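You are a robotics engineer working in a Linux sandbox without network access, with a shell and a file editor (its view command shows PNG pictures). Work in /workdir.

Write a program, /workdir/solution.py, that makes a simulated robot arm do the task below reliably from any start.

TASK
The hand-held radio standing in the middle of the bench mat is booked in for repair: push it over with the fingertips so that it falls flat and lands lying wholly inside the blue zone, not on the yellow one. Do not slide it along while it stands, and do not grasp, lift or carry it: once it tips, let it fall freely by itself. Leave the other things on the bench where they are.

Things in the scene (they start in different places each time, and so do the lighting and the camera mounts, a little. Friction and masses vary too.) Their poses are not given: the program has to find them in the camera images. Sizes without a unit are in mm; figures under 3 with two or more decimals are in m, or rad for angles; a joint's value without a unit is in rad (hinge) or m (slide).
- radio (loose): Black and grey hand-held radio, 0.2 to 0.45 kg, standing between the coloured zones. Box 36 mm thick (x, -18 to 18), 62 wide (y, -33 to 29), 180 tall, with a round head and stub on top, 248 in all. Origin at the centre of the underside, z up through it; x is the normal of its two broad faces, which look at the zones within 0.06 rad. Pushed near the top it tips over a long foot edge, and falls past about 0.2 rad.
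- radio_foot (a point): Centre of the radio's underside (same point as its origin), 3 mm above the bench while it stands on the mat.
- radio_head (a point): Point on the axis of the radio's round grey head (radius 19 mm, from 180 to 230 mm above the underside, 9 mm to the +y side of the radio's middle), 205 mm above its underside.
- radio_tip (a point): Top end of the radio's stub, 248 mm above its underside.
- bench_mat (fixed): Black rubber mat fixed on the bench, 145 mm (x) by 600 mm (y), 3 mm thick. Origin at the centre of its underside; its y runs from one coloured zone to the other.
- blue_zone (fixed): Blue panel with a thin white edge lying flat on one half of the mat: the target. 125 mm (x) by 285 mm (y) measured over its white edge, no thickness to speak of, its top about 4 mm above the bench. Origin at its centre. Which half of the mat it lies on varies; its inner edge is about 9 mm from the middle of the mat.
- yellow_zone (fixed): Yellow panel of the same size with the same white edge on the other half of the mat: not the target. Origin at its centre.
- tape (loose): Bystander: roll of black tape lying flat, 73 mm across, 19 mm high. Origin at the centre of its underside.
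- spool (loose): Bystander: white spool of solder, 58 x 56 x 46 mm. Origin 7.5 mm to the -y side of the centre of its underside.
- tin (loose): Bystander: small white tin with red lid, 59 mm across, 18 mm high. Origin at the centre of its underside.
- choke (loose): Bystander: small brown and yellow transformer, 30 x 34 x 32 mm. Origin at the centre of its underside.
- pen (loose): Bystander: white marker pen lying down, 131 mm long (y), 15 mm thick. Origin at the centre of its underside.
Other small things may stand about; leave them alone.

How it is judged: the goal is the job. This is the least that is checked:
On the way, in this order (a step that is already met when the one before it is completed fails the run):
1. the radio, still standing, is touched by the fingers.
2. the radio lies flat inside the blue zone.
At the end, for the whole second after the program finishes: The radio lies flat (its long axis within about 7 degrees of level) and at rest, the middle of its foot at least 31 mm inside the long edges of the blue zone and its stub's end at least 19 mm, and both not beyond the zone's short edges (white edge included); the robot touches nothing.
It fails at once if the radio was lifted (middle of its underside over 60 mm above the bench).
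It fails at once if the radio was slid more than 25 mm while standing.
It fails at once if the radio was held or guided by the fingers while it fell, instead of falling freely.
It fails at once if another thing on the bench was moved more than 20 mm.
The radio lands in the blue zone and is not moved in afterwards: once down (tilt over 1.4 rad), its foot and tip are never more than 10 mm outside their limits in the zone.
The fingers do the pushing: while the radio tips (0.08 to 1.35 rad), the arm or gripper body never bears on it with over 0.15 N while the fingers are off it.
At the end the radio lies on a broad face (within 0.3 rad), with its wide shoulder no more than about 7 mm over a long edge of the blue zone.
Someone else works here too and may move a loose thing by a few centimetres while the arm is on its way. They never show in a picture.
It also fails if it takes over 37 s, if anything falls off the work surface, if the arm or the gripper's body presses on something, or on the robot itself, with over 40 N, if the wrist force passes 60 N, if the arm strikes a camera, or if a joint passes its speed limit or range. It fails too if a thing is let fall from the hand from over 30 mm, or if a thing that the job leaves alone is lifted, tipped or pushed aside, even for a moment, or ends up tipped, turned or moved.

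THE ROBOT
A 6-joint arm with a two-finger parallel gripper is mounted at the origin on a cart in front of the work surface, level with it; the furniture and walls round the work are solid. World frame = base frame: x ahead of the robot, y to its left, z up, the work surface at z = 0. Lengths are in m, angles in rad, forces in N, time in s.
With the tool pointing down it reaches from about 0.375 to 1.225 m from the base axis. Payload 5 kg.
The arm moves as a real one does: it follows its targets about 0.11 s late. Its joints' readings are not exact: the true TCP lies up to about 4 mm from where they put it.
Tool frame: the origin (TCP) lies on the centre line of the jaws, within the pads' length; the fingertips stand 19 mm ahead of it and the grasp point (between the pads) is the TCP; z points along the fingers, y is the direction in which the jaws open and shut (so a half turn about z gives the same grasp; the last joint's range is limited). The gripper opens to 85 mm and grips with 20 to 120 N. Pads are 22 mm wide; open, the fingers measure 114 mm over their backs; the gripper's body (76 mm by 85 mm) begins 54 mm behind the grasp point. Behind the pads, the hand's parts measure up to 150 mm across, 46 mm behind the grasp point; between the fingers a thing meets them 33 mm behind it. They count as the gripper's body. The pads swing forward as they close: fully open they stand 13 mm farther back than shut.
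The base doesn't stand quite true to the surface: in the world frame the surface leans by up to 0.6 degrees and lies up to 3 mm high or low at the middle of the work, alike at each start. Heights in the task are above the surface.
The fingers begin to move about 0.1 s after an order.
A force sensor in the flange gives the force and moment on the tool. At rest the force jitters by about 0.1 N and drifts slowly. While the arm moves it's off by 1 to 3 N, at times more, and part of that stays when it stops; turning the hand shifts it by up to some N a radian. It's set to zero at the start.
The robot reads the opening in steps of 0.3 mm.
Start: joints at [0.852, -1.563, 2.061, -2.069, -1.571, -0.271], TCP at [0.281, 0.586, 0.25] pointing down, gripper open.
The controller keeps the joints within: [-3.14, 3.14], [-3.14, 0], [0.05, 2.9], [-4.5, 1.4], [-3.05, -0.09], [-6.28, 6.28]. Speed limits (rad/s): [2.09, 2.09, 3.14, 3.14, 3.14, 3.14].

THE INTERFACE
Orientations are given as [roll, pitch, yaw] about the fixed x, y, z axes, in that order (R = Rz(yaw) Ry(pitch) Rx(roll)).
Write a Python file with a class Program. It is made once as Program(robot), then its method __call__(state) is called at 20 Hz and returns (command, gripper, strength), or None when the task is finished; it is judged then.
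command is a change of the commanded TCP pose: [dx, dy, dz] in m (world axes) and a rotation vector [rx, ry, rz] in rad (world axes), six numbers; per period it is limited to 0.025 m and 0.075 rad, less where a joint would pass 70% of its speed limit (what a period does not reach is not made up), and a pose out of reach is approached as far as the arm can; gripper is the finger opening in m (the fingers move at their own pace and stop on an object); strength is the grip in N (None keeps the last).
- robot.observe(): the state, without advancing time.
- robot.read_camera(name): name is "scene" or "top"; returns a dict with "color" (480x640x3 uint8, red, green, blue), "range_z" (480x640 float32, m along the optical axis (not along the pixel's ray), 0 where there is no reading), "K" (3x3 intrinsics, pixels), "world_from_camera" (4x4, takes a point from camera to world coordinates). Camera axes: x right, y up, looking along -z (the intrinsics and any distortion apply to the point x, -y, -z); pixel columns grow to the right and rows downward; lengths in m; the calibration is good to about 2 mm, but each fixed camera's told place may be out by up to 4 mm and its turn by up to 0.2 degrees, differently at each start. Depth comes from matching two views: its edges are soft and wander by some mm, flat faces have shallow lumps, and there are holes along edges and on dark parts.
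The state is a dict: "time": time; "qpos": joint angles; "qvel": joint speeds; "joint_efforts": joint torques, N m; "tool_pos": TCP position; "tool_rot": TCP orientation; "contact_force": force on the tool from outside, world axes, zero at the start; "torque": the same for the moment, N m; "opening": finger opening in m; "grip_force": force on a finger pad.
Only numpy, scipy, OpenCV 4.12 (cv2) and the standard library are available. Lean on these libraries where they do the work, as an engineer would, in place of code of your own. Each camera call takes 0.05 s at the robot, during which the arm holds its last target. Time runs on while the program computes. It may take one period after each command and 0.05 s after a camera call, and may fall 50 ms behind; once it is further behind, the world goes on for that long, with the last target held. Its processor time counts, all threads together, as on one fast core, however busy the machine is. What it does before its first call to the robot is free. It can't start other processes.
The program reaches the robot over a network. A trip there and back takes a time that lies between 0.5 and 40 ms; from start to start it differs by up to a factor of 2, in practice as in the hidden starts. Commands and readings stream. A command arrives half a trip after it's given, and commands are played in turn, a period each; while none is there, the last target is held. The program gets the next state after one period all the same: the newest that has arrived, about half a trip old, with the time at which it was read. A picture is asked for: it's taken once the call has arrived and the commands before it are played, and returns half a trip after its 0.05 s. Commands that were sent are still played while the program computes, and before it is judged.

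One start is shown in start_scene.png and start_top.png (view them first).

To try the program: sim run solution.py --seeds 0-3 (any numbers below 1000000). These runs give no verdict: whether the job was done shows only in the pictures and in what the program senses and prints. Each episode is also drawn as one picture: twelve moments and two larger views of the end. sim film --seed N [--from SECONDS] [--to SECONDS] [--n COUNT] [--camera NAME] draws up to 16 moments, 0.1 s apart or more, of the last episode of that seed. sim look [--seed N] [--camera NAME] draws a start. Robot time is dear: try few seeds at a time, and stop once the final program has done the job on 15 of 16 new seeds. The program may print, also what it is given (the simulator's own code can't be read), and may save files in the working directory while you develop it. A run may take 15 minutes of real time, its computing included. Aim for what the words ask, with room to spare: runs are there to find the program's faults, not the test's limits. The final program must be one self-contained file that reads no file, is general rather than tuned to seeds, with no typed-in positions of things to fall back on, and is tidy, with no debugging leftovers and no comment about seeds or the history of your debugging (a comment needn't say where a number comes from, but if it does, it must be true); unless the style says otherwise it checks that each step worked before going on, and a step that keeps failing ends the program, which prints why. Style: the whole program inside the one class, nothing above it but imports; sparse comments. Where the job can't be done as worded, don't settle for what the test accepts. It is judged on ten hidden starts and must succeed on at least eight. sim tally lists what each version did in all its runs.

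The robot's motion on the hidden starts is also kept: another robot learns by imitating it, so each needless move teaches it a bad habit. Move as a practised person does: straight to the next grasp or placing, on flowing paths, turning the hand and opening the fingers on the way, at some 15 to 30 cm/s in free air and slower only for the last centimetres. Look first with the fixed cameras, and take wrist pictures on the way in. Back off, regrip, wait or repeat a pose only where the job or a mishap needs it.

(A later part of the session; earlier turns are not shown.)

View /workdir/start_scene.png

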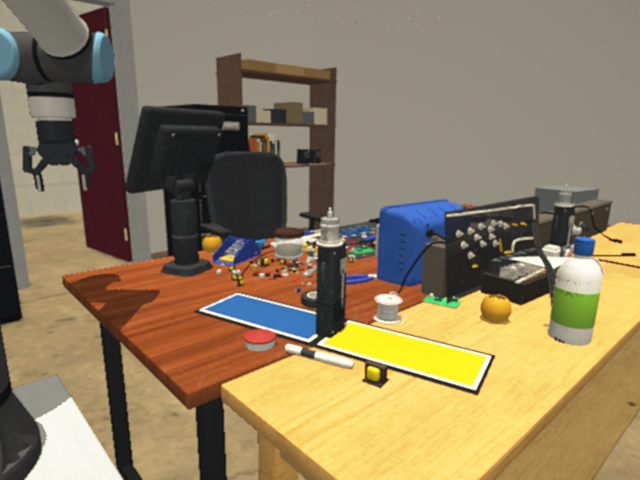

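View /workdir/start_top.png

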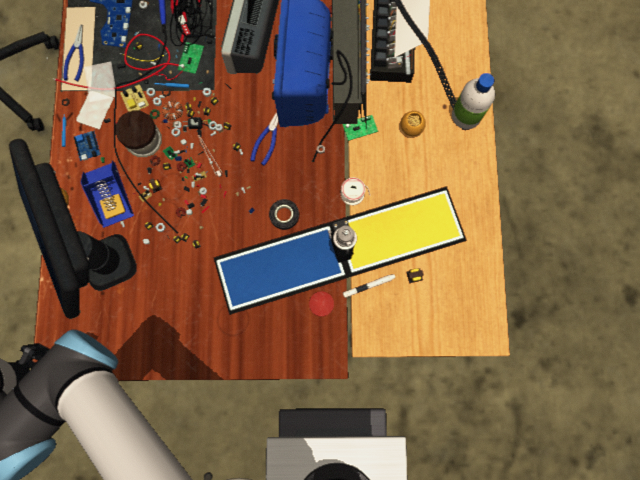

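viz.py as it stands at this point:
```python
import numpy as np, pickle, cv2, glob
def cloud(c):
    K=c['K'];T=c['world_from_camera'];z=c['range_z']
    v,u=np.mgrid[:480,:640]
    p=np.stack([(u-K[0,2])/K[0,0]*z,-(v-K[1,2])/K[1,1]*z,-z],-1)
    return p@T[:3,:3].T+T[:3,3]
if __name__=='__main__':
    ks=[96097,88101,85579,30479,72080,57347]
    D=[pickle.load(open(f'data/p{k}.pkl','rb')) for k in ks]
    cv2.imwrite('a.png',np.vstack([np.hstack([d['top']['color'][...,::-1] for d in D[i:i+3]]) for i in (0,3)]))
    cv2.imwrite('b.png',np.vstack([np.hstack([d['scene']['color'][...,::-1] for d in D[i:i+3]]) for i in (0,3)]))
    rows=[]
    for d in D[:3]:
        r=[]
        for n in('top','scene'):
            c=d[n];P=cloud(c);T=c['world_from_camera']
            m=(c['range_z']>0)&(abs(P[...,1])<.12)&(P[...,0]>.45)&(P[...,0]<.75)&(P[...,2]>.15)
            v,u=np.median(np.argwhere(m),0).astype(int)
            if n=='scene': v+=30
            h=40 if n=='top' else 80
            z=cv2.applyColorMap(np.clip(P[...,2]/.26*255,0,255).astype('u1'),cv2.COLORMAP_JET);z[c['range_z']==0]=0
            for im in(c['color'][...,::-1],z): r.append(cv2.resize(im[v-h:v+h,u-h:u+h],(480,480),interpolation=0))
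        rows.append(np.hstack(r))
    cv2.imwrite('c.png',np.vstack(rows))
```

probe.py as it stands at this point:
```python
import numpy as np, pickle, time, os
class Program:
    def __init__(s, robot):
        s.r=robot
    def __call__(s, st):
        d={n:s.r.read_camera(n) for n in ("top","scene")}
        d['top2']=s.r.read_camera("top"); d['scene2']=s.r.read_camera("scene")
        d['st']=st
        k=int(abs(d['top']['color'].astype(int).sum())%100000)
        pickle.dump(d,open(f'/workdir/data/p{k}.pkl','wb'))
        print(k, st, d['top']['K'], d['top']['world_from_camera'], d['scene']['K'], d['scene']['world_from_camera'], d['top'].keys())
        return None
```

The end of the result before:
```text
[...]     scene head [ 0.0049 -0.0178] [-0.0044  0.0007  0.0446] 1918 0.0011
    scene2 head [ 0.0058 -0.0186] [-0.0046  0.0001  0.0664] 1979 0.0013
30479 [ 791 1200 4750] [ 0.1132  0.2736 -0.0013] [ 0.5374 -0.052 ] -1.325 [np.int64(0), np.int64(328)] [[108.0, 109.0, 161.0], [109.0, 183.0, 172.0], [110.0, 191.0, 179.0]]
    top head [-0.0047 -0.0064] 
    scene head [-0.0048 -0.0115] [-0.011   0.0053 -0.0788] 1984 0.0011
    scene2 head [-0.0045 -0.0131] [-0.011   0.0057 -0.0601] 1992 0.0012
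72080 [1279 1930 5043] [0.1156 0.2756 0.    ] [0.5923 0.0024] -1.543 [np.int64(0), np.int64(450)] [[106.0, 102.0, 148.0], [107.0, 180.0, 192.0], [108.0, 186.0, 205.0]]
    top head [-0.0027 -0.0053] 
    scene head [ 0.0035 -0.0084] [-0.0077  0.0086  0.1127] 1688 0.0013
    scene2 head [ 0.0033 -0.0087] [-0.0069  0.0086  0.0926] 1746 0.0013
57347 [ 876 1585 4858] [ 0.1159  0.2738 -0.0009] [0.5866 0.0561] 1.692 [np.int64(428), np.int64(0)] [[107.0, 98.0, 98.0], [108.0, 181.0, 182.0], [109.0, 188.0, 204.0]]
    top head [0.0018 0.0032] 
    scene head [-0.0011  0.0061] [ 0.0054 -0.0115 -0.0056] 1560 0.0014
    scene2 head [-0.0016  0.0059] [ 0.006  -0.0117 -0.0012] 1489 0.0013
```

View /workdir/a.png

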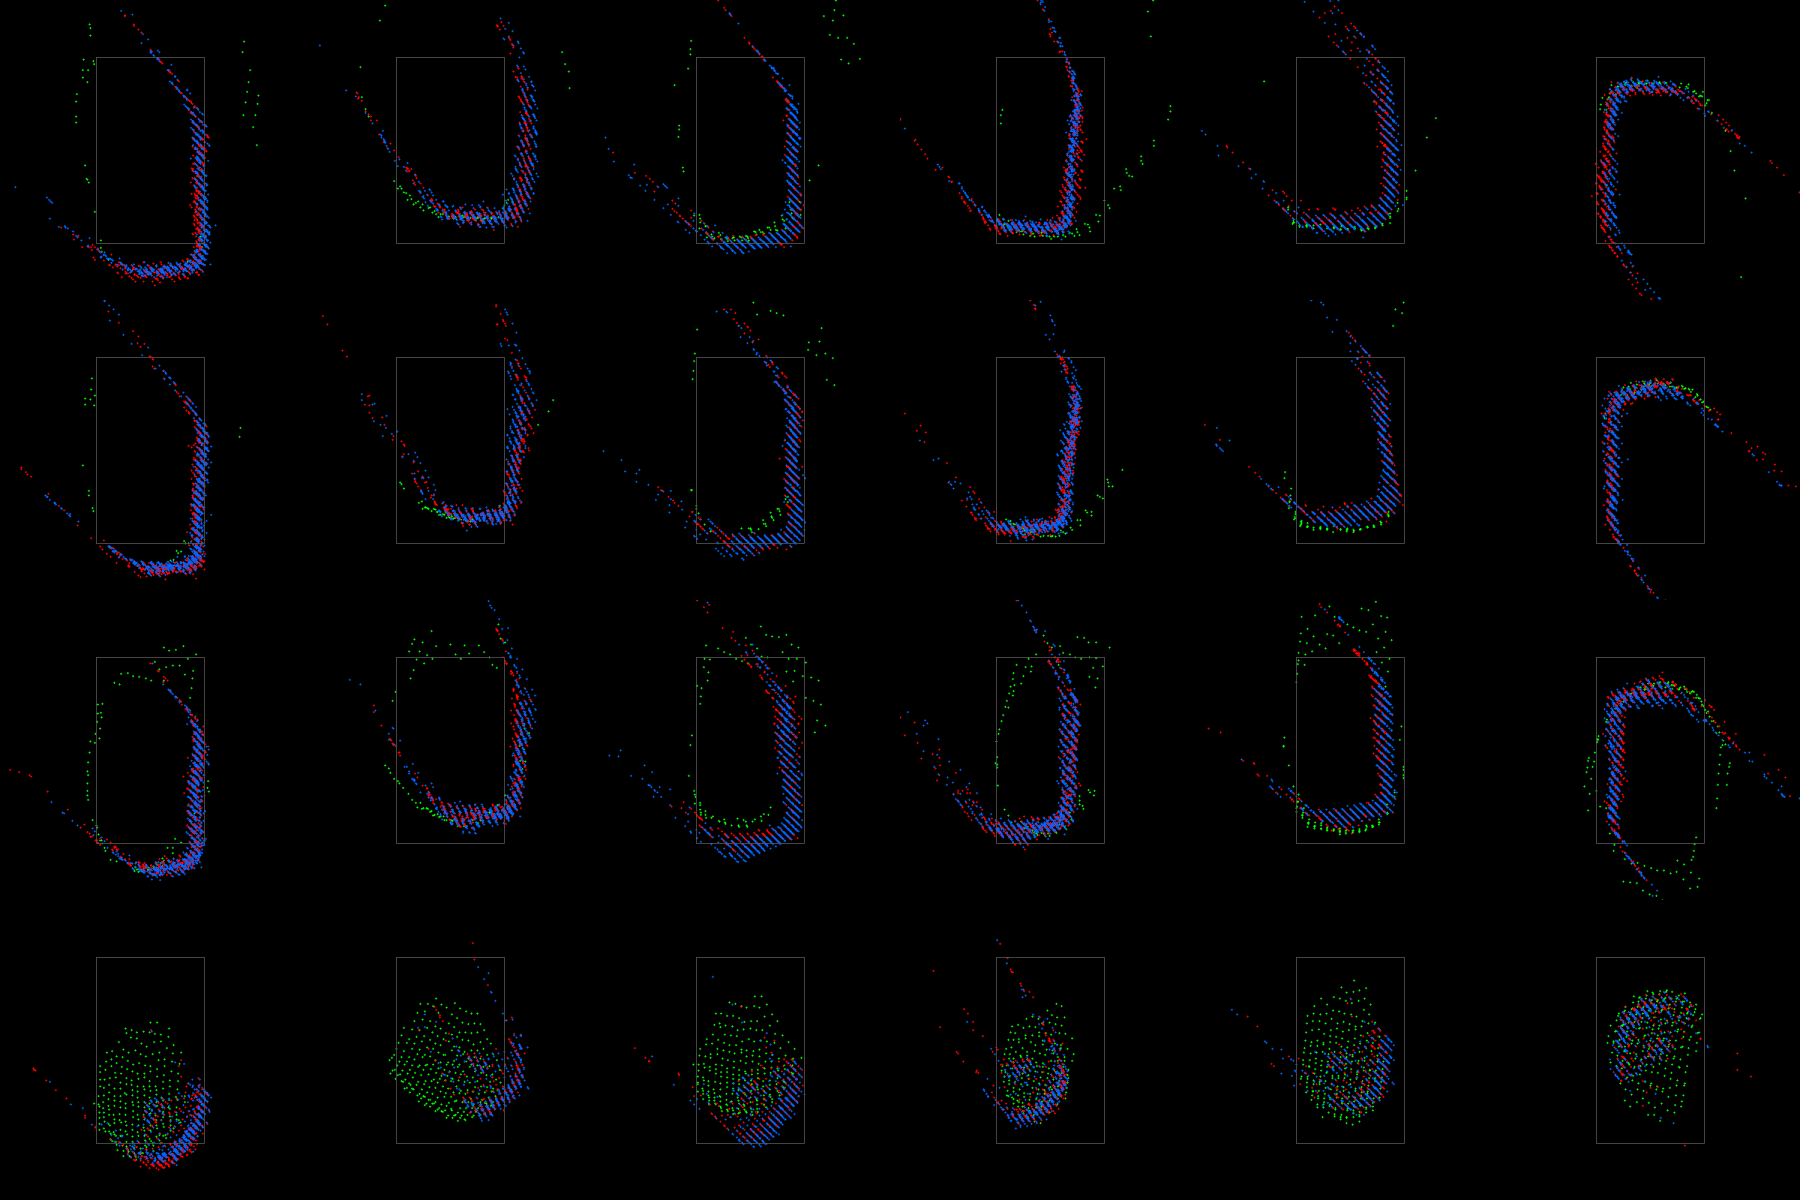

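```bash
cd /workdir; cat > solution.py <<'E'
import cv2
import numpy as np
from scipy.interpolate import BSpline
from scipy.ndimage import gaussian_filter1d
from scipy.optimize import least_squares
from scipy.spatial.transform import Rotation, Slerp


class Program:
    """Topples the radio into the blue zone with one fingertip push.

    Planning is done in the mat frame: origin on the mat between the zones,
    x towards the blue zone (the push direction), z up.
    """

    PERIOD = 0.05
    TRIES = 3

    ZONE_SIZE = np.array([0.285, 0.125])
    ZONE_START = 0.009
    ZONE_BORDER = 0.006
    RADIO_HALF = np.array([0.018, 0.031])
    RADIO_HEIGHT = 0.248

    OPENING, STRENGTH = 0.004, 20.0
    FINGERTIP, PAD_HALF = 0.019, 0.011
    LEAN = np.radians(40)  # keeps the gripper's body clear of the radio's head
    PUSH_HEIGHT = 0.155
    STROKE = 0.048  # a little past the balance point, where the radio leaves the fingers
    LOOK_GAP = 0.06
    SLOW_GAP = 0.012

    CRUISE, LOOK_SPEED, PUSH_SPEED = 0.28, 0.12, 0.06
    ACCEL = 0.6
    FALL_TIME = 0.8

    def __init__(self, robot):
        self.robot = robot
        self.steps = None

    def __call__(self, state):
        if self.steps is None:
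            self.position = np.array(state["tool_pos"], float)
            self.rotation = Rotation.from_euler("xyz", state["tool_rot"])
            self.steps = self.job()
        try:
            command = next(self.steps, None)
        except RuntimeError as error:
            print(f"Stopped: {error}")
            return None
        return None if command is None else (command, self.OPENING, self.STRENGTH)

    def job(self):
        self.find_mat()
        radio = self.find_radio()
        if radio is None:
            raise RuntimeError("no radio stands between the zones")
        for _ in range(self.TRIES):
            heading = yield from self.approach(radio)
            # Someone may have moved the radio while the arm was on its way.
            radio = self.find_radio()
            if radio is None:
                raise RuntimeError("the radio no longer stands between the zones")
            yield from self.push(radio, heading)
            for _ in range(round(self.FALL_TIME / self.PERIOD)):
                yield np.zeros(6)
            radio = self.find_radio()
            if radio is None:
                self.check_landing()
                return
        raise RuntimeError(f"the radio still stands after {self.TRIES} pushes")

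    # Perception

    def look(self, camera):
        """Colour image and the world point of each pixel (NaN without a reading)."""
        shot = self.robot.read_camera(camera)
        k, pose = shot["K"], shot["world_from_camera"]
        depth = np.where(shot["range_z"] > 0, shot["range_z"], np.nan)
        rows, cols = np.ogrid[:depth.shape[0], :depth.shape[1]]
        local = np.dstack([(cols - k[0, 2]) / k[0, 0] * depth,
                           (k[1, 2] - rows) / k[1, 1] * depth, -depth])
        return shot["color"], cv2.transform(local, pose[:3])

    def to_mat(self, points):
        return (points - self.origin) @ self.axes

    def find_mat(self):
        for _ in range(self.TRIES):
            color, points = self.look("top")
            zone = self.find_zone(color, points)
            if zone is None:
                continue
            centre, axis = zone
            # The middle of the mat is at the end of the zone where the radio's head shows.
            reach = self.ZONE_START + self.ZONE_SIZE[0] / 2
            height = points[..., 2] - centre[2]
            tall = points[(height > 0.17) & (height < self.RADIO_HEIGHT + 0.02)]
            votes = {sign: np.sum(np.linalg.norm((tall - centre + sign * reach * axis)[:, :2], axis=1) < 0.08)
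                     for sign in (1, -1)}
            sign = max(votes, key=votes.get)
            if votes[sign] > 50:
                axis = sign * axis
                self.origin = centre - reach * axis
                self.axes = np.column_stack([axis, np.cross([0, 0, 1], axis), [0, 0, 1]])
                return
        raise RuntimeError("found no blue zone with the radio standing at its end")

    def find_zone(self, color, points):
        """Centre and long axis of the flat blue patch that has the zone's size."""
        hsv = cv2.cvtColor(color, cv2.COLOR_RGB2HSV)
        blue = (cv2.inRange(hsv, (95, 80, 20), (125, 255, 255)) > 0) & (np.abs(points[..., 2]) < 0.025)
        _, labels, stats, _ = cv2.connectedComponentsWithStats(blue.astype(np.uint8))
        for label in 1 + np.argsort(-stats[1:, cv2.CC_STAT_AREA])[:3]:
            patch = points[labels == label]
            centre, size, angle = cv2.minAreaRect(patch[:, :2].astype(np.float32))
            if np.allclose([max(size), min(size)], self.ZONE_SIZE - 2 * self.ZONE_BORDER, atol=0.02):
                angle = np.radians(angle + 90 * (size[1] > size[0]))
                return np.array([*centre, np.median(patch[:, 2])]), np.array([np.cos(angle), np.sin(angle), 0])
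        return None

    def find_radio(self):
        """Mat x, y of the middle of the standing radio, or None if it does not stand."""
        _, points = self.look("scene")
        height = points[..., 2] - self.origin[2]
        # This slice passes over the small things on the bench and under the fingertips.
        band = self.to_mat(points[(height > 0.06) & (height < 0.12)])[:, :2]
        band = band[np.all(np.abs(band) < 0.1, axis=1)]
        if len(band) < 100:
            return None

        def distance_to_sides(middle):
            excess = np.abs(band - middle) - self.RADIO_HALF
            return np.linalg.norm(np.maximum(excess, 0), axis=1) + np.minimum(excess.max(axis=1), 0)

        seen = np.median(band, axis=0)
        away = (self.origin - self.eye) @ self.axes
        guess = seen + 0.02 * away[:2] / np.linalg.norm(away[:2])
        fit = least_squares(distance_to_sides, guess, loss="cauchy", f_scale=0.002, max_nfev=25)
        return fit.x if np.sum(np.abs(fit.fun) < 0.004) >= 100 else None

    def check_landing(self):
        _, points = self.look("top")
        points = self.to_mat(points)
        raised = (points[..., 2] > 0.022) & (points[..., 2] < 0.06)
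        near = (np.abs(points[..., 0] - 0.15) < 0.2) & (np.abs(points[..., 1]) < 0.1)
        count, labels, stats, _ = cv2.connectedComponentsWithStats((raised & near).astype(np.uint8))
        if count < 2:
            raise RuntimeError("the radio fell, but is not seen in the blue zone")
        body = points[labels == 1 + np.argmax(stats[1:, cv2.CC_STAT_AREA]), :2]
        low, high = np.percentile(body, [1, 99], axis=0)
        if high[0] - low[0] < 0.15:
            raise RuntimeError("the radio fell, but is not seen lying along the blue zone")
        margin = min(low[0] - self.ZONE_START, self.ZONE_START + self.ZONE_SIZE[0] - high[0],
                     self.ZONE_SIZE[1] / 2 - max(-low[1], high[1]))
        if margin < -0.005:
            raise RuntimeError(f"the radio lies about {-1000 * margin:.0f} mm over an edge of the blue zone")
        print("Done: the radio lies flat in the blue zone.")

    # Motion

    def touch_point(self, radio):
        """TCP position (mat frame) at which the fingertips' leading edge meets the radio."""
        sin, cos = np.sin(self.LEAN), np.cos(self.LEAN)
        edge = self.FINGERTIP * np.array([sin, 0, -cos]) + self.PAD_HALF * np.array([cos, 0, sin])
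        return np.array([radio[0] - self.RADIO_HALF[0], radio[1], self.PUSH_HEIGHT]) - edge

    def push_rotation(self):
        """Fingers side by side, leaning into the push; the nearer of the two equal hand turns."""
        fingers = self.axes @ [np.sin(self.LEAN), 0, -np.cos(self.LEAN)]
        options = [Rotation.from_matrix(np.column_stack([np.cross(jaws, fingers), jaws, fingers]))
                   for jaws in (self.axes[:, 1], -self.axes[:, 1])]
        return min(options, key=lambda option: (option * self.rotation.inv()).magnitude())

    def approach(self, radio):
        """Swings in behind the radio; returns the direction in which the hand is left moving."""
        start = self.to_mat(self.position)
        goal = self.touch_point(radio) - [self.LOOK_GAP, 0, 0]
        if start[0] < goal[0] - 0.1:
            via = [goal + [-0.12, 0, 0.01]]
        elif np.linalg.norm(start - goal) < 0.2:
            via = [goal - [0.02, 0, 0]]
        else:
            above = self.RADIO_HEIGHT + 0.06
            side = goal[1] + 0.15 * (start[1] - goal[1])
            via = [[radio[0] + 0.12, side, above], [goal[0] + 0.01, goal[1], above + 0.01],
                   goal + [-0.035, 0, 0.03]]
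        path = self.curve([start, *via, goal])
        limit = np.full(len(path), self.CRUISE)
        yield from self.follow(path, limit, 0, self.LOOK_SPEED, self.push_rotation())
        return (goal - via[-1]) / np.linalg.norm(goal - via[-1])

    def push(self, radio, heading):
        start = self.to_mat(self.position)
        touch = self.touch_point(radio)
        slow = touch - [self.SLOW_GAP, 0, 0]
        lead = np.linalg.norm(slow - start) / 3
        run_in = self.curve([start, start + lead * heading, slow - [lead, 0, 0], slow])
        stroke = np.linspace(slow, touch + [self.STROKE, 0, 0], 60)[1:]
        limit = np.r_[np.full(len(run_in), self.LOOK_SPEED), np.full(len(stroke), self.PUSH_SPEED)]
        yield from self.follow(np.vstack([run_in, stroke]), limit, self.LOOK_SPEED, 0, self.rotation)

    @staticmethod
    def curve(controls):
        degree = min(3, len(controls) - 1)
        knots = np.r_[np.zeros(degree), np.linspace(0, 1, len(controls) - degree + 1), np.ones(degree)]
        return BSpline(knots, np.array(controls), degree)(np.linspace(0, 1, 200))

    def follow(self, path, limit, first_speed, last_speed, rotation):
        """Streams a mat-frame path within the speed limits, turning the hand on the way."""
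        chords = np.diff(path, axis=0)
        lengths = np.maximum(np.linalg.norm(chords, axis=1), 1e-9)
        arc = np.r_[0, np.cumsum(lengths)]
        bend = np.linalg.norm(np.diff(chords / lengths[:, None], axis=0), axis=1) / lengths[1:]
        limit = np.minimum(limit, np.sqrt(self.ACCEL / np.maximum(np.r_[0, bend, 0], 1e-6)))
        limit[[0, -1]] = first_speed, last_speed
        speed = np.sqrt(np.min(limit ** 2 + 2 * self.ACCEL * np.abs(arc[:, None] - arc), axis=1))
        times = np.r_[0, np.cumsum(2 * lengths / (speed[1:] + speed[:-1]))]
        ticks = np.linspace(0, times[-1], int(np.ceil(times[-1] / self.PERIOD)) + 1)[1:]
        turn = Slerp([0, 1], Rotation.concatenate([self.rotation, rotation]))
        for tick in ticks:
            position = self.origin + self.axes @ [np.interp(tick, times, column) for column in path.T]
            share = min(tick / times[-1] / 0.9, 1)
            turned = turn(share ** 2 * (3 - 2 * share))
            command = np.r_[position - self.position, (turned * self.rotation.inv()).as_rotvec()]
            self.position, self.rotation = position, turned
            yield command
E
python3 - <<'E'
s=open('/workdir/solution.py').read()
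s=s.replace("from scipy.ndimage import gaussian_filter1d\n","")
s=s.replace('"""Colour image and the world point of each pixel (NaN without a reading)."""','"""Colour image, world point of each pixel (NaN without a reading) and camera position."""')
s=s.replace("cv2.transform(local, pose[:3])","cv2.transform(local, pose[:3]), pose[:3, 3]")
s=s.replace('color, points = self.look("top")','color, points, _ = self.look("top")').replace('_, points = self.look("scene")','_, points, eye = self.look("scene")').replace('_, points = self.look("top")','_, points, _ = self.look("top")')
s=s.replace("(self.origin - self.eye) @ self.axes","-self.to_mat(eye)")
open('/workdir/solution.py','w').write(s)
E
cat > mkdbg.py <<'E'
s=open('solution.py').read().replace('class Program:','class Base:')
s+='''

import pickle
class Rec:
    def __init__(s,r): s.r=r; s.shots=[]
    def read_camera(s,n):
        c=s.r.read_camera(n); s.shots.append((n,c)); return c
class Program(Base):
    def __init__(s,r):
        super().__init__(Rec(r)); s.log=[]; s.found=[]
    def find_radio(s):
        x=super().find_radio(); s.found.append(x); print('t %.2f radio'%s.t, None if x is None else (x*1000).round(1)); return x
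    def __call__(s,st):
        s.t=st['time']; o=super().__call__(st)
        s.log.append((st,s.position.copy(),o))
        if o is None:
            s.robot.read_camera('scene')
            k=int(s.robot.shots[0][1]['K'][0,0]*0+abs(s.robot.shots[0][1]['world_from_camera'][:3,3].sum())*1e6)%100000
            print('id',k,'origin',s.origin.round(3),'dir',np.degrees(np.arctan2(s.axes[1,0],s.axes[0,0])).round(1),'track err',((st['tool_pos']-s.position)*1000).round(1))
            pickle.dump(dict(log=s.log,shots=s.robot.shots,origin=s.origin,axes=s.axes,found=s.found),open(f'/workdir/data/r{k}.pkl','wb'))
        return o
'''
open('dbg.py','w').write(s)
E
cat > off.py <<'E'
import pickle,numpy as np,time,cv2
from solution import Program
im=np.full((700,1500,3),255,'u1')
for k in [96097,88101,85579,30479,72080,57347]:
    d=pickle.load(open(f'data/p{k}.pkl','rb'))
    class R:
        def read_camera(s,n): return d[n]
    p=Program(R());P=[];T=[];C=[]
    while True:
        t=time.process_time();o=p(d['st']);T.append(time.process_time()-t)
        if o is None or (len(C)>5 and not o[0].any()):break
        P.append(p.to_mat(p.position));C.append(o[0])
    C=np.array(C);P=np.array(P)
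    print(k,p.find_radio(),len(P)*.05,np.sort(T)[-3:].round(3),np.linalg.norm(C[:,3:],axis=1).max())
    if k in(96097,57347):print((np.linalg.norm(C[:,:3],axis=1)*2000).round().astype(int))
    for q in P:
        cv2.circle(im,(int(750+q[0]*1000),int(350-q[2]*1000)),2,(0,0,255),-1);cv2.circle(im,(int(750+q[0]*1000),int(500-q[1]*500)),2,(255,0,0),-1)
cv2.rectangle(im,(732,350),(768,102),0)
cv2.imwrite('a.png',im)
E
python3 off.py
```

View /workdir/a.png

```text
96097 [-0.00179241 -0.00886284] 4.0 [0.    0.009 0.022] 0.02753628045216284
[ 4  4  6 10 13 16 19 22 25 28 28 28 28 28 28 28 28 28 28 28 28 28 28 28
 28 28 28 28 28 28 28 28 28 28 28 28 28 28 28 28 28 28 28 28 28 25 22 19
 16 13 12 12 12 12 12 12 12 10  7  6  6  6  6  6  6  6  6  6  6  6  6  6
  6  6  6  6  6  6  4  2]
88101 [0.00514686 0.00929197] 3.6 [0.    0.007 0.016] 0.04294983084828944
85579 [-0.00375664  0.00035195] 3.95 [0.    0.007 0.02 ] 0.028672992705823706
30479 [-0.01157844  0.00515013] 3.95 [0.    0.005 0.013] 0.033109714691946616
72080 [-0.00614172  0.00912574] 3.95 [0.    0.007 0.014] 0.02852621893419624
57347 [ 0.00476239 -0.01128847] 4.8500000000000005 [0.    0.005 0.011] 0.022207764486057765
[ 7  7  7  7 11 16 19 22 25 27 28 28 28 28 28 28 28 28 28 28 28 28 28 28
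 28 28 28 28 28 28 28 28 28 28 28 28 28 28 28 28 28 28 28 28 28 28 28 28
 28 28 28 28 28 28 28 27 26 24 23 21 20 18 17 17 16 16 13 10 11 12 12 12
 12 12 11  8  6  6  6  6  6  6  6  6  6  6  6  6  6  6  6  6  6  6  6  4
  2]
```

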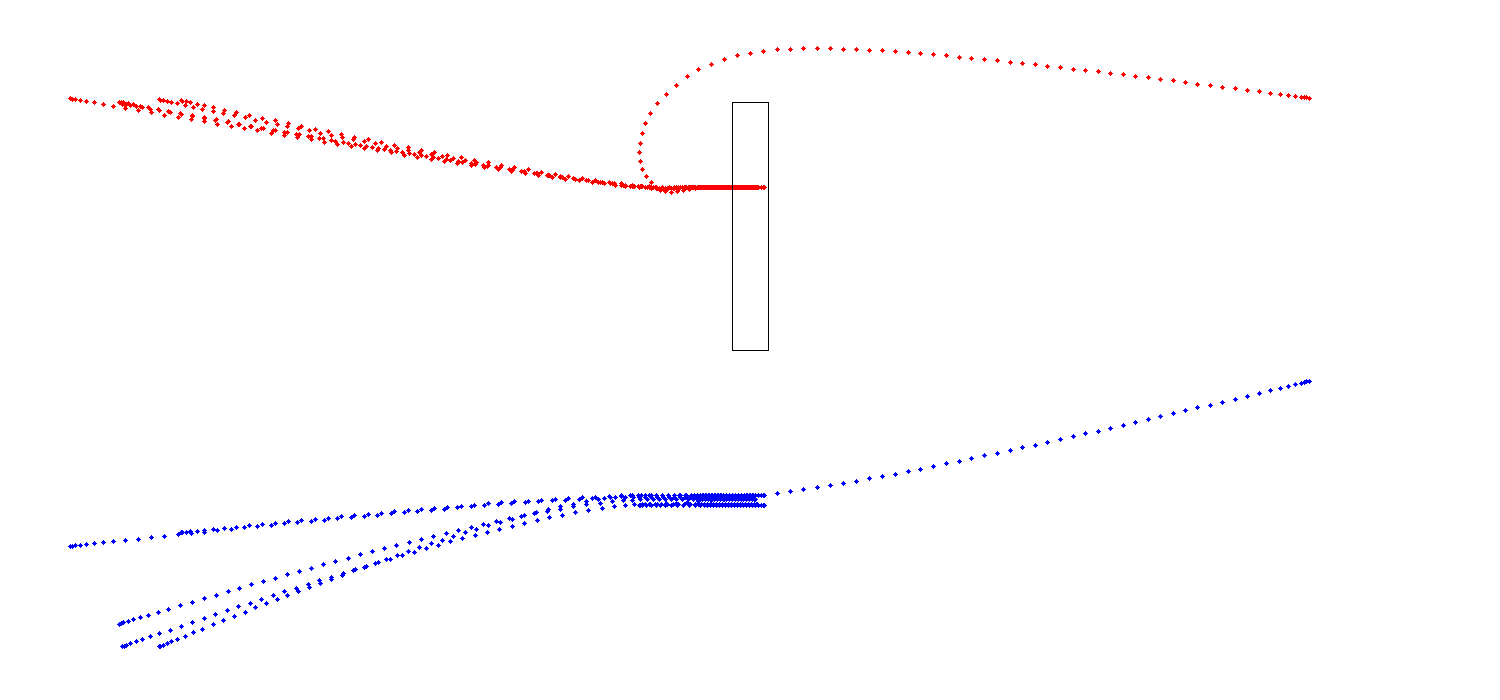

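```bash
cd /workdir; python3 - <<'E'
s=open('solution.py').read()
s=s.replace("import BSpline","import BSpline, CubicHermiteSpline")
s=s.replace("above = self.RADIO_HEIGHT + 0.06","above = self.RADIO_HEIGHT + 0.07").replace("[goal[0] + 0.01, goal[1], above + 0.01]","[goal[0], goal[1], above + 0.015]")
s=s.replace("""        for tick in ticks:
            position = self.origin + self.axes @ [np.interp(tick, times, column) for column in path.T]
""","""        for tick, travelled in zip(ticks, CubicHermiteSpline(times, arc, speed)(ticks)):
            position = self.origin + self.axes @ [np.interp(travelled, arc, column) for column in path.T]
""")
open('solution.py','w').write(s)
E
python3 off.py | head -6; python3 mkdbg.py; sim run dbg.py --seeds 4-5; ls pics
```

```text
96097 [-0.00179241 -0.00886284] 4.0 [0.    0.008 0.019] 0.02753628045216284
[ 1  4  7 10 13 16 19 22 25 28 28 28 28 28 28 28 28 28 28 28 28 28 28 28
 28 28 28 28 28 28 28 28 28 28 28 28 28 28 28 28 28 28 28 28 28 25 22 19
 16 13 12 12 12 12 12 12 12 10  7  6  6  6  6  6  6  6  6  6  6  6  6  6
  6  6  6  6  6  6  4  1]
88101 [0.00514686 0.00929197] 3.6 [0.    0.007 0.016] 0.04294983084828944
seed 4: stopped at 0.94 s: the arm or the gripper's body pressed on something with over 40 N (gripper body on the_arm display_c0) (0.94 s)
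  peaks (forces smoothed over 0.04 s; joint_speed as a share of its limit): {'wrist_N': 47.94, 'joint_speed': 0.17}
  printed:
    t 0.00 radio [-6.1  9.1]
seed 5: ran (7.37 s)
  peaks (forces smoothed over 0.04 s; joint_speed as a share of its limit): {'wrist_N': 1.76, 'joint_speed': 0.35}
  printed:
    t 0.00 radio [  4.8 -11.3]
    t 3.48 radio [  5.3 -11.7]
    t 5.85 radio None
    Stopped: the radio lies about 27 mm over an edge of the blue zone
    id 88762 origin [ 0.587  0.056 -0.001] dir 96.9 track err [ 0. -0. -0.]
seed 4 drawn, picture: /workdir/pics/film_8_4.png
seed 5 drawn, picture: /workdir/pics/film_8_5.png
2 run
film_8_4.png
film_8_5.png
```

View /workdir/pics/film_8_4.png

View /workdir/pics/film_8_5.png

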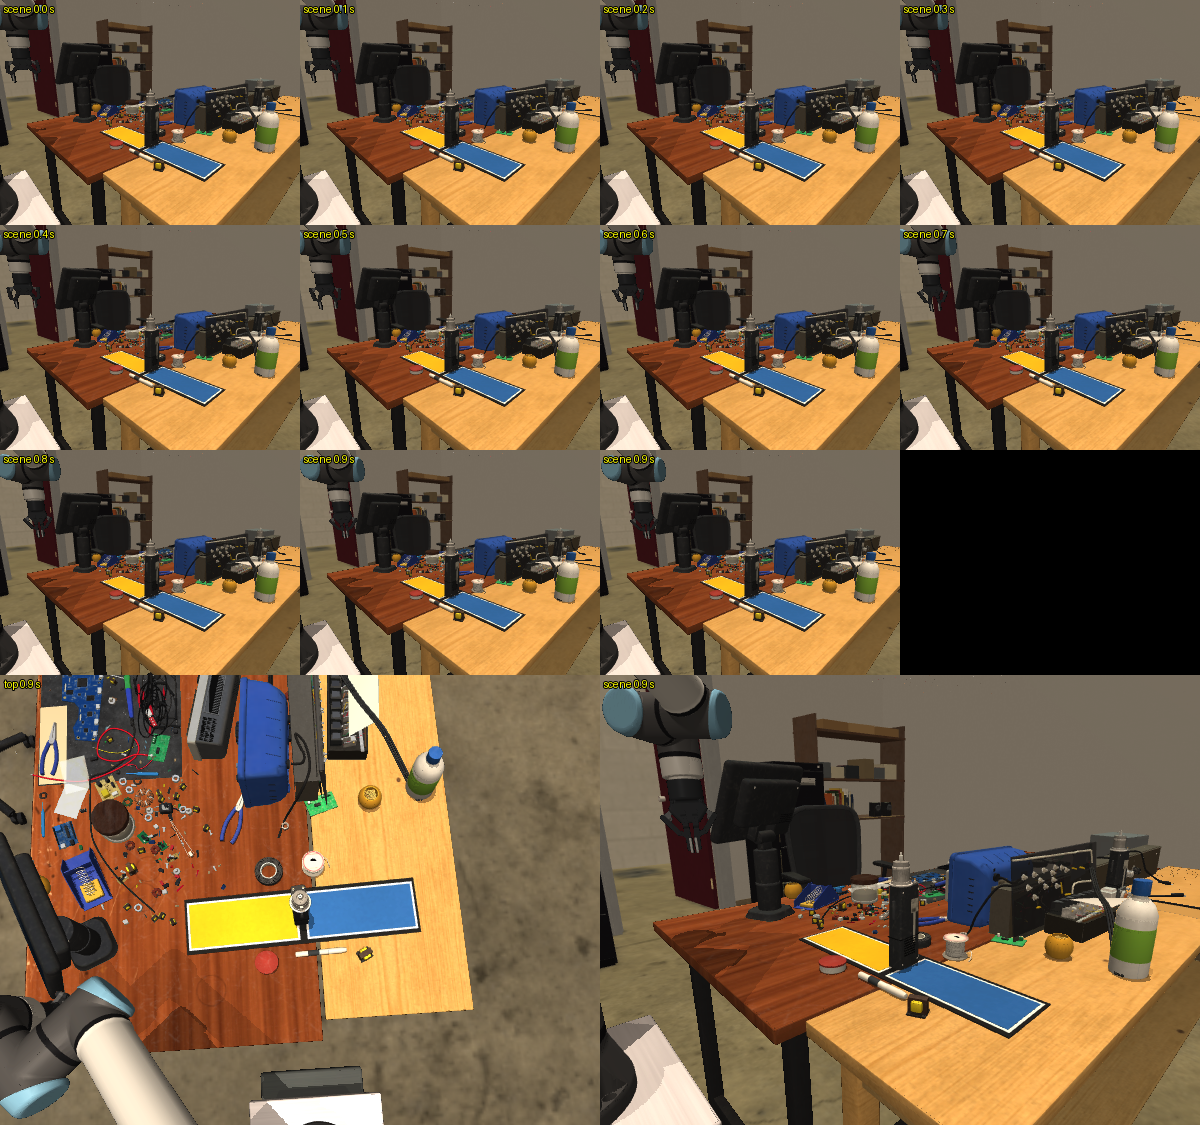

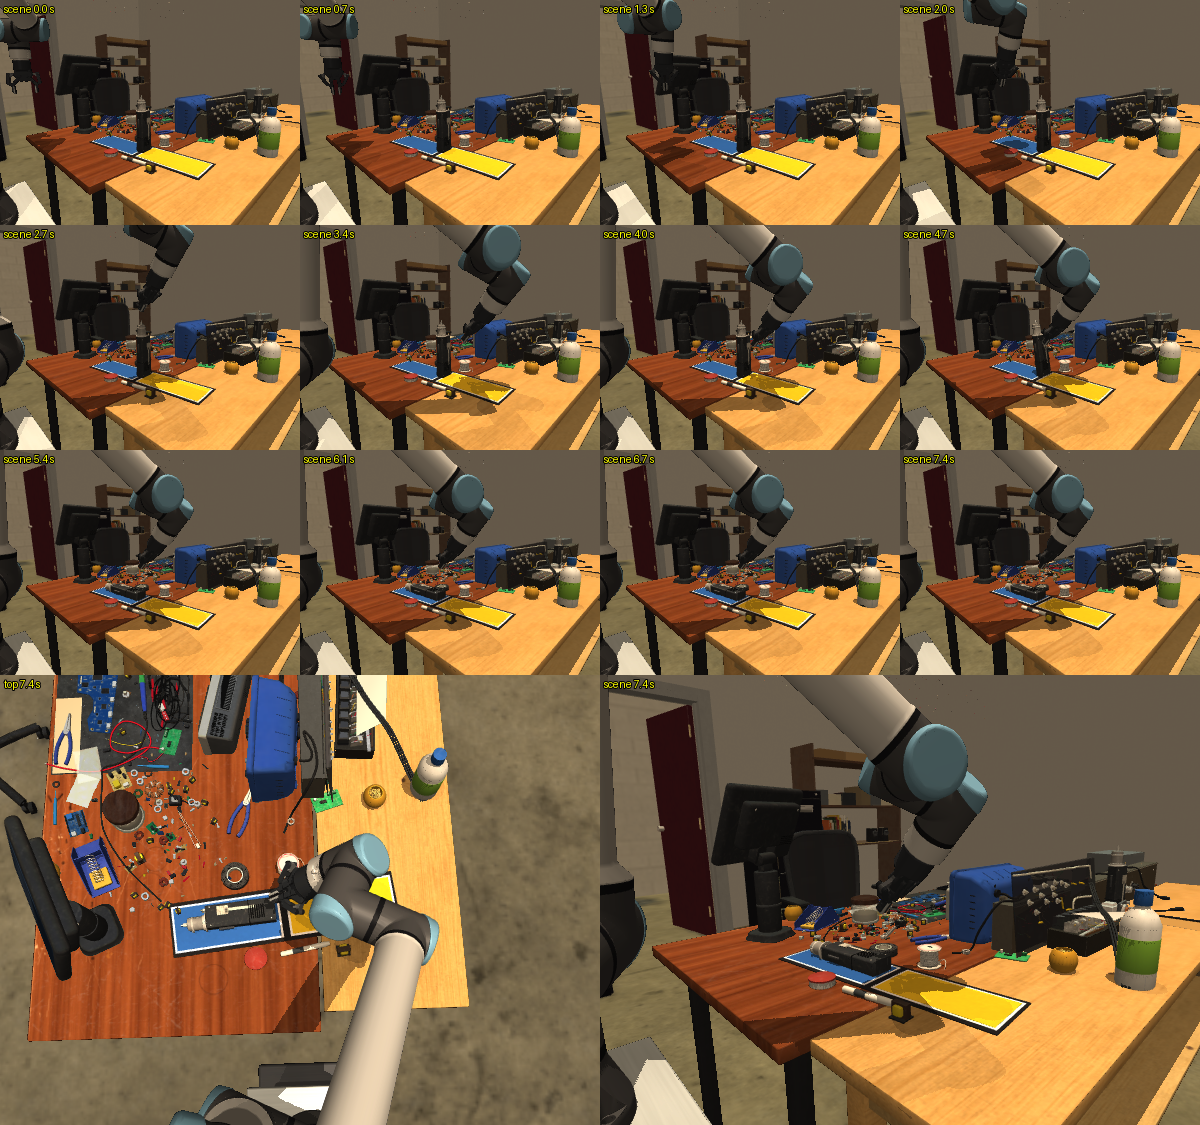

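```bash
cd /workdir; cat > t2.py <<'E'
from viz import *
ims=[]
for k in [96097,88101,72080]:
    d=pickle.load(open(f'data/p{k}.pkl','rb'));im=np.zeros((600,600,3),'u1')
    for g in np.arange(0,1,.1): cv2.line(im,(0,int(600-g*600)),(600,int(600-g*600)),(60,60,60));cv2.line(im,(int(g*600),0),(int(g*600),600),(60,60,60))
    for n in('top','scene'):
        P=cloud(d[n])[d[n]['range_z']>0];P=P[(P[:,2]>.1)&(P[:,2]<.7)];P=P[np.argsort(P[:,2])]
        col=cv2.applyColorMap((P[:,2]/.7*255).astype('u1')[:,None],cv2.COLORMAP_JET)[:,0]
        for p,c in zip(P,col): cv2.circle(im,(int((.9-p[1])*600),int(600-p[0]*600)),1,c.tolist(),-1)
        m=P[(P[:,0]>.36)&(P[:,0]<.8)&(P[:,1]>.35)&(P[:,1]<.75)&(P[:,2]<.42)&(P[:,2]>.2)]
        print(k,n,np.percentile(m,[.5,5,50,95,99.5],axis=0).round(3).tolist())
    ims.append(im)
d=pickle.load(open('data/r88762.pkl','rb'));c=d['shots'][-2][1];P=cloud(c)
z=cv2.applyColorMap(np.clip(P[...,2]/.08*255,0,255).astype('u1'),cv2.COLORMAP_JET);z[c['range_z']==0]=0
r=[cv2.resize(i[170:330,160:400],(900,600),interpolation=0) for i in(c['color'][...,::-1],z)]
cv2.imwrite('a.png',np.vstack([np.hstack(ims),np.hstack(r)]))
for st,p,o in d['log'][50::2]: print(round(st['time'],2),((st['tool_pos']-d['origin'])@d['axes']).round(3),(st['contact_force']@d['axes']).round(2),st['opening'])
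E
python3 t2.py
```

View /workdir/a.png

```text
96097 top [[0.376, 0.456, 0.204], [0.428, 0.462, 0.278], [0.56, 0.503, 0.389], [0.667, 0.567, 0.417], [0.706, 0.622, 0.419]]
96097 scene [[0.417, 0.447, 0.207], [0.432, 0.457, 0.242], [0.52, 0.494, 0.331], [0.655, 0.553, 0.412], [0.693, 0.626, 0.419]]
88101 top [[0.368, 0.452, 0.203], [0.422, 0.459, 0.263], [0.551, 0.505, 0.387], [0.661, 0.562, 0.417], [0.705, 0.61, 0.42]]
88101 scene [[0.418, 0.448, 0.208], [0.432, 0.457, 0.237], [0.518, 0.498, 0.329], [0.652, 0.554, 0.411], [0.691, 0.629, 0.419]]
72080 top [[0.371, 0.454, 0.204], [0.42, 0.459, 0.272], [0.542, 0.499, 0.385], [0.656, 0.558, 0.417], [0.697, 0.615, 0.42]]
72080 scene [[0.409, 0.45, 0.206], [0.424, 0.459, 0.237], [0.515, 0.5, 0.329], [0.649, 0.56, 0.411], [0.691, 0.655, 0.419]]
2.63 [0.014 0.01  0.31 ] [-4.82  2.37  2.24] 0.00408
2.73 [-0.013  0.004  0.306] [-5.55  1.53  1.15] 0.00408
2.83 [-0.039 -0.001  0.297] [-7.55  1.19  1.08] 0.00408
2.93 [-0.063 -0.004  0.284] [-8.7  -0.21  0.86] 0.00408
3.03 [-0.083 -0.007  0.267] [-8.75  0.2   0.65] 0.00408
3.13 [-0.098 -0.009  0.247] [-9.31  2.32  1.15] 0.00408
3.23 [-0.108 -0.01   0.225] [-8.37  0.83  1.71] 0.00408
3.33 [-0.111 -0.011  0.204] [-8.66  2.68  1.98] 0.00408
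3.43 [-0.108 -0.011  0.186] [-8.64  3.22 -0.11] 0.00408
3.6 [-0.096 -0.011  0.165] [-6.4   2.86 -0.99] 0.00408
3.7 [-0.09  -0.011  0.161] [-7.71  1.27 -0.14] 0.00408
3.8 [-0.08  -0.011  0.158] [-8.6   1.61 -0.82] 0.00408
3.9 [-0.069 -0.011  0.159] [-7.    1.6  -1.87] 0.00408
4.0 [-0.057 -0.012  0.161] [-7.12  0.65 -0.25] 0.00408
4.1 [-0.047 -0.012  0.162] [-7.15  2.35  0.4 ] 0.00408
4.2 [-0.041 -0.012  0.162] [-7.77  2.26  0.28] 0.00408
4.3 [-0.034 -0.012  0.162] [-7.68  2.8   0.76] 0.00408
4.4 [-0.028 -0.012  0.162] [-7.72  0.86  0.52] 0.00408
4.5 [-0.022 -0.012  0.163] [-7.45  1.87  0.05] 0.00408
4.6 [-0.016 -0.012  0.162] [-7.89  1.54  0.17] 0.00408
4.7 [-0.011 -0.012  0.162] [-7.91  1.96  0.26] 0.00408
4.8 [-0.005 -0.012  0.162] [-7.52  2.37 -1.17] 0.00408
4.9 [ 0.001 -0.012  0.162] [-6.74  2.05 -0.47] 0.00408
5.0 [ 0.007 -0.012  0.162] [-7.05  2.53 -0.37] 0.00408
5.1 [ 0.012 -0.012  0.162] [-5.79  1.4  -0.2 ] 0.00408
5.2 [ 0.014 -0.012  0.162] [-7.32  2.13  0.15] 0.00408
5.3 [ 0.015 -0.012  0.162] [-7.66  1.47 -0.14] 0.00408
5.4 [ 0.015 -0.012  0.162] [-7.81  2.09 -0.47] 0.00408
5.5 [ 0.015 -0.012  0.162] [-7.59  1.54  0.25] 0.00408
5.6 [ 0.015 -0.012  0.162] [-7.8   1.68 -0.  ] 0.00408
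5.7 [ 0.015 -0.012  0.162] [-7.86  1.66 -0.18] 0.00408
5.8 [ 0.015 -0.012  0.162] [-7.72  1.55  0.21] 0.00408
```

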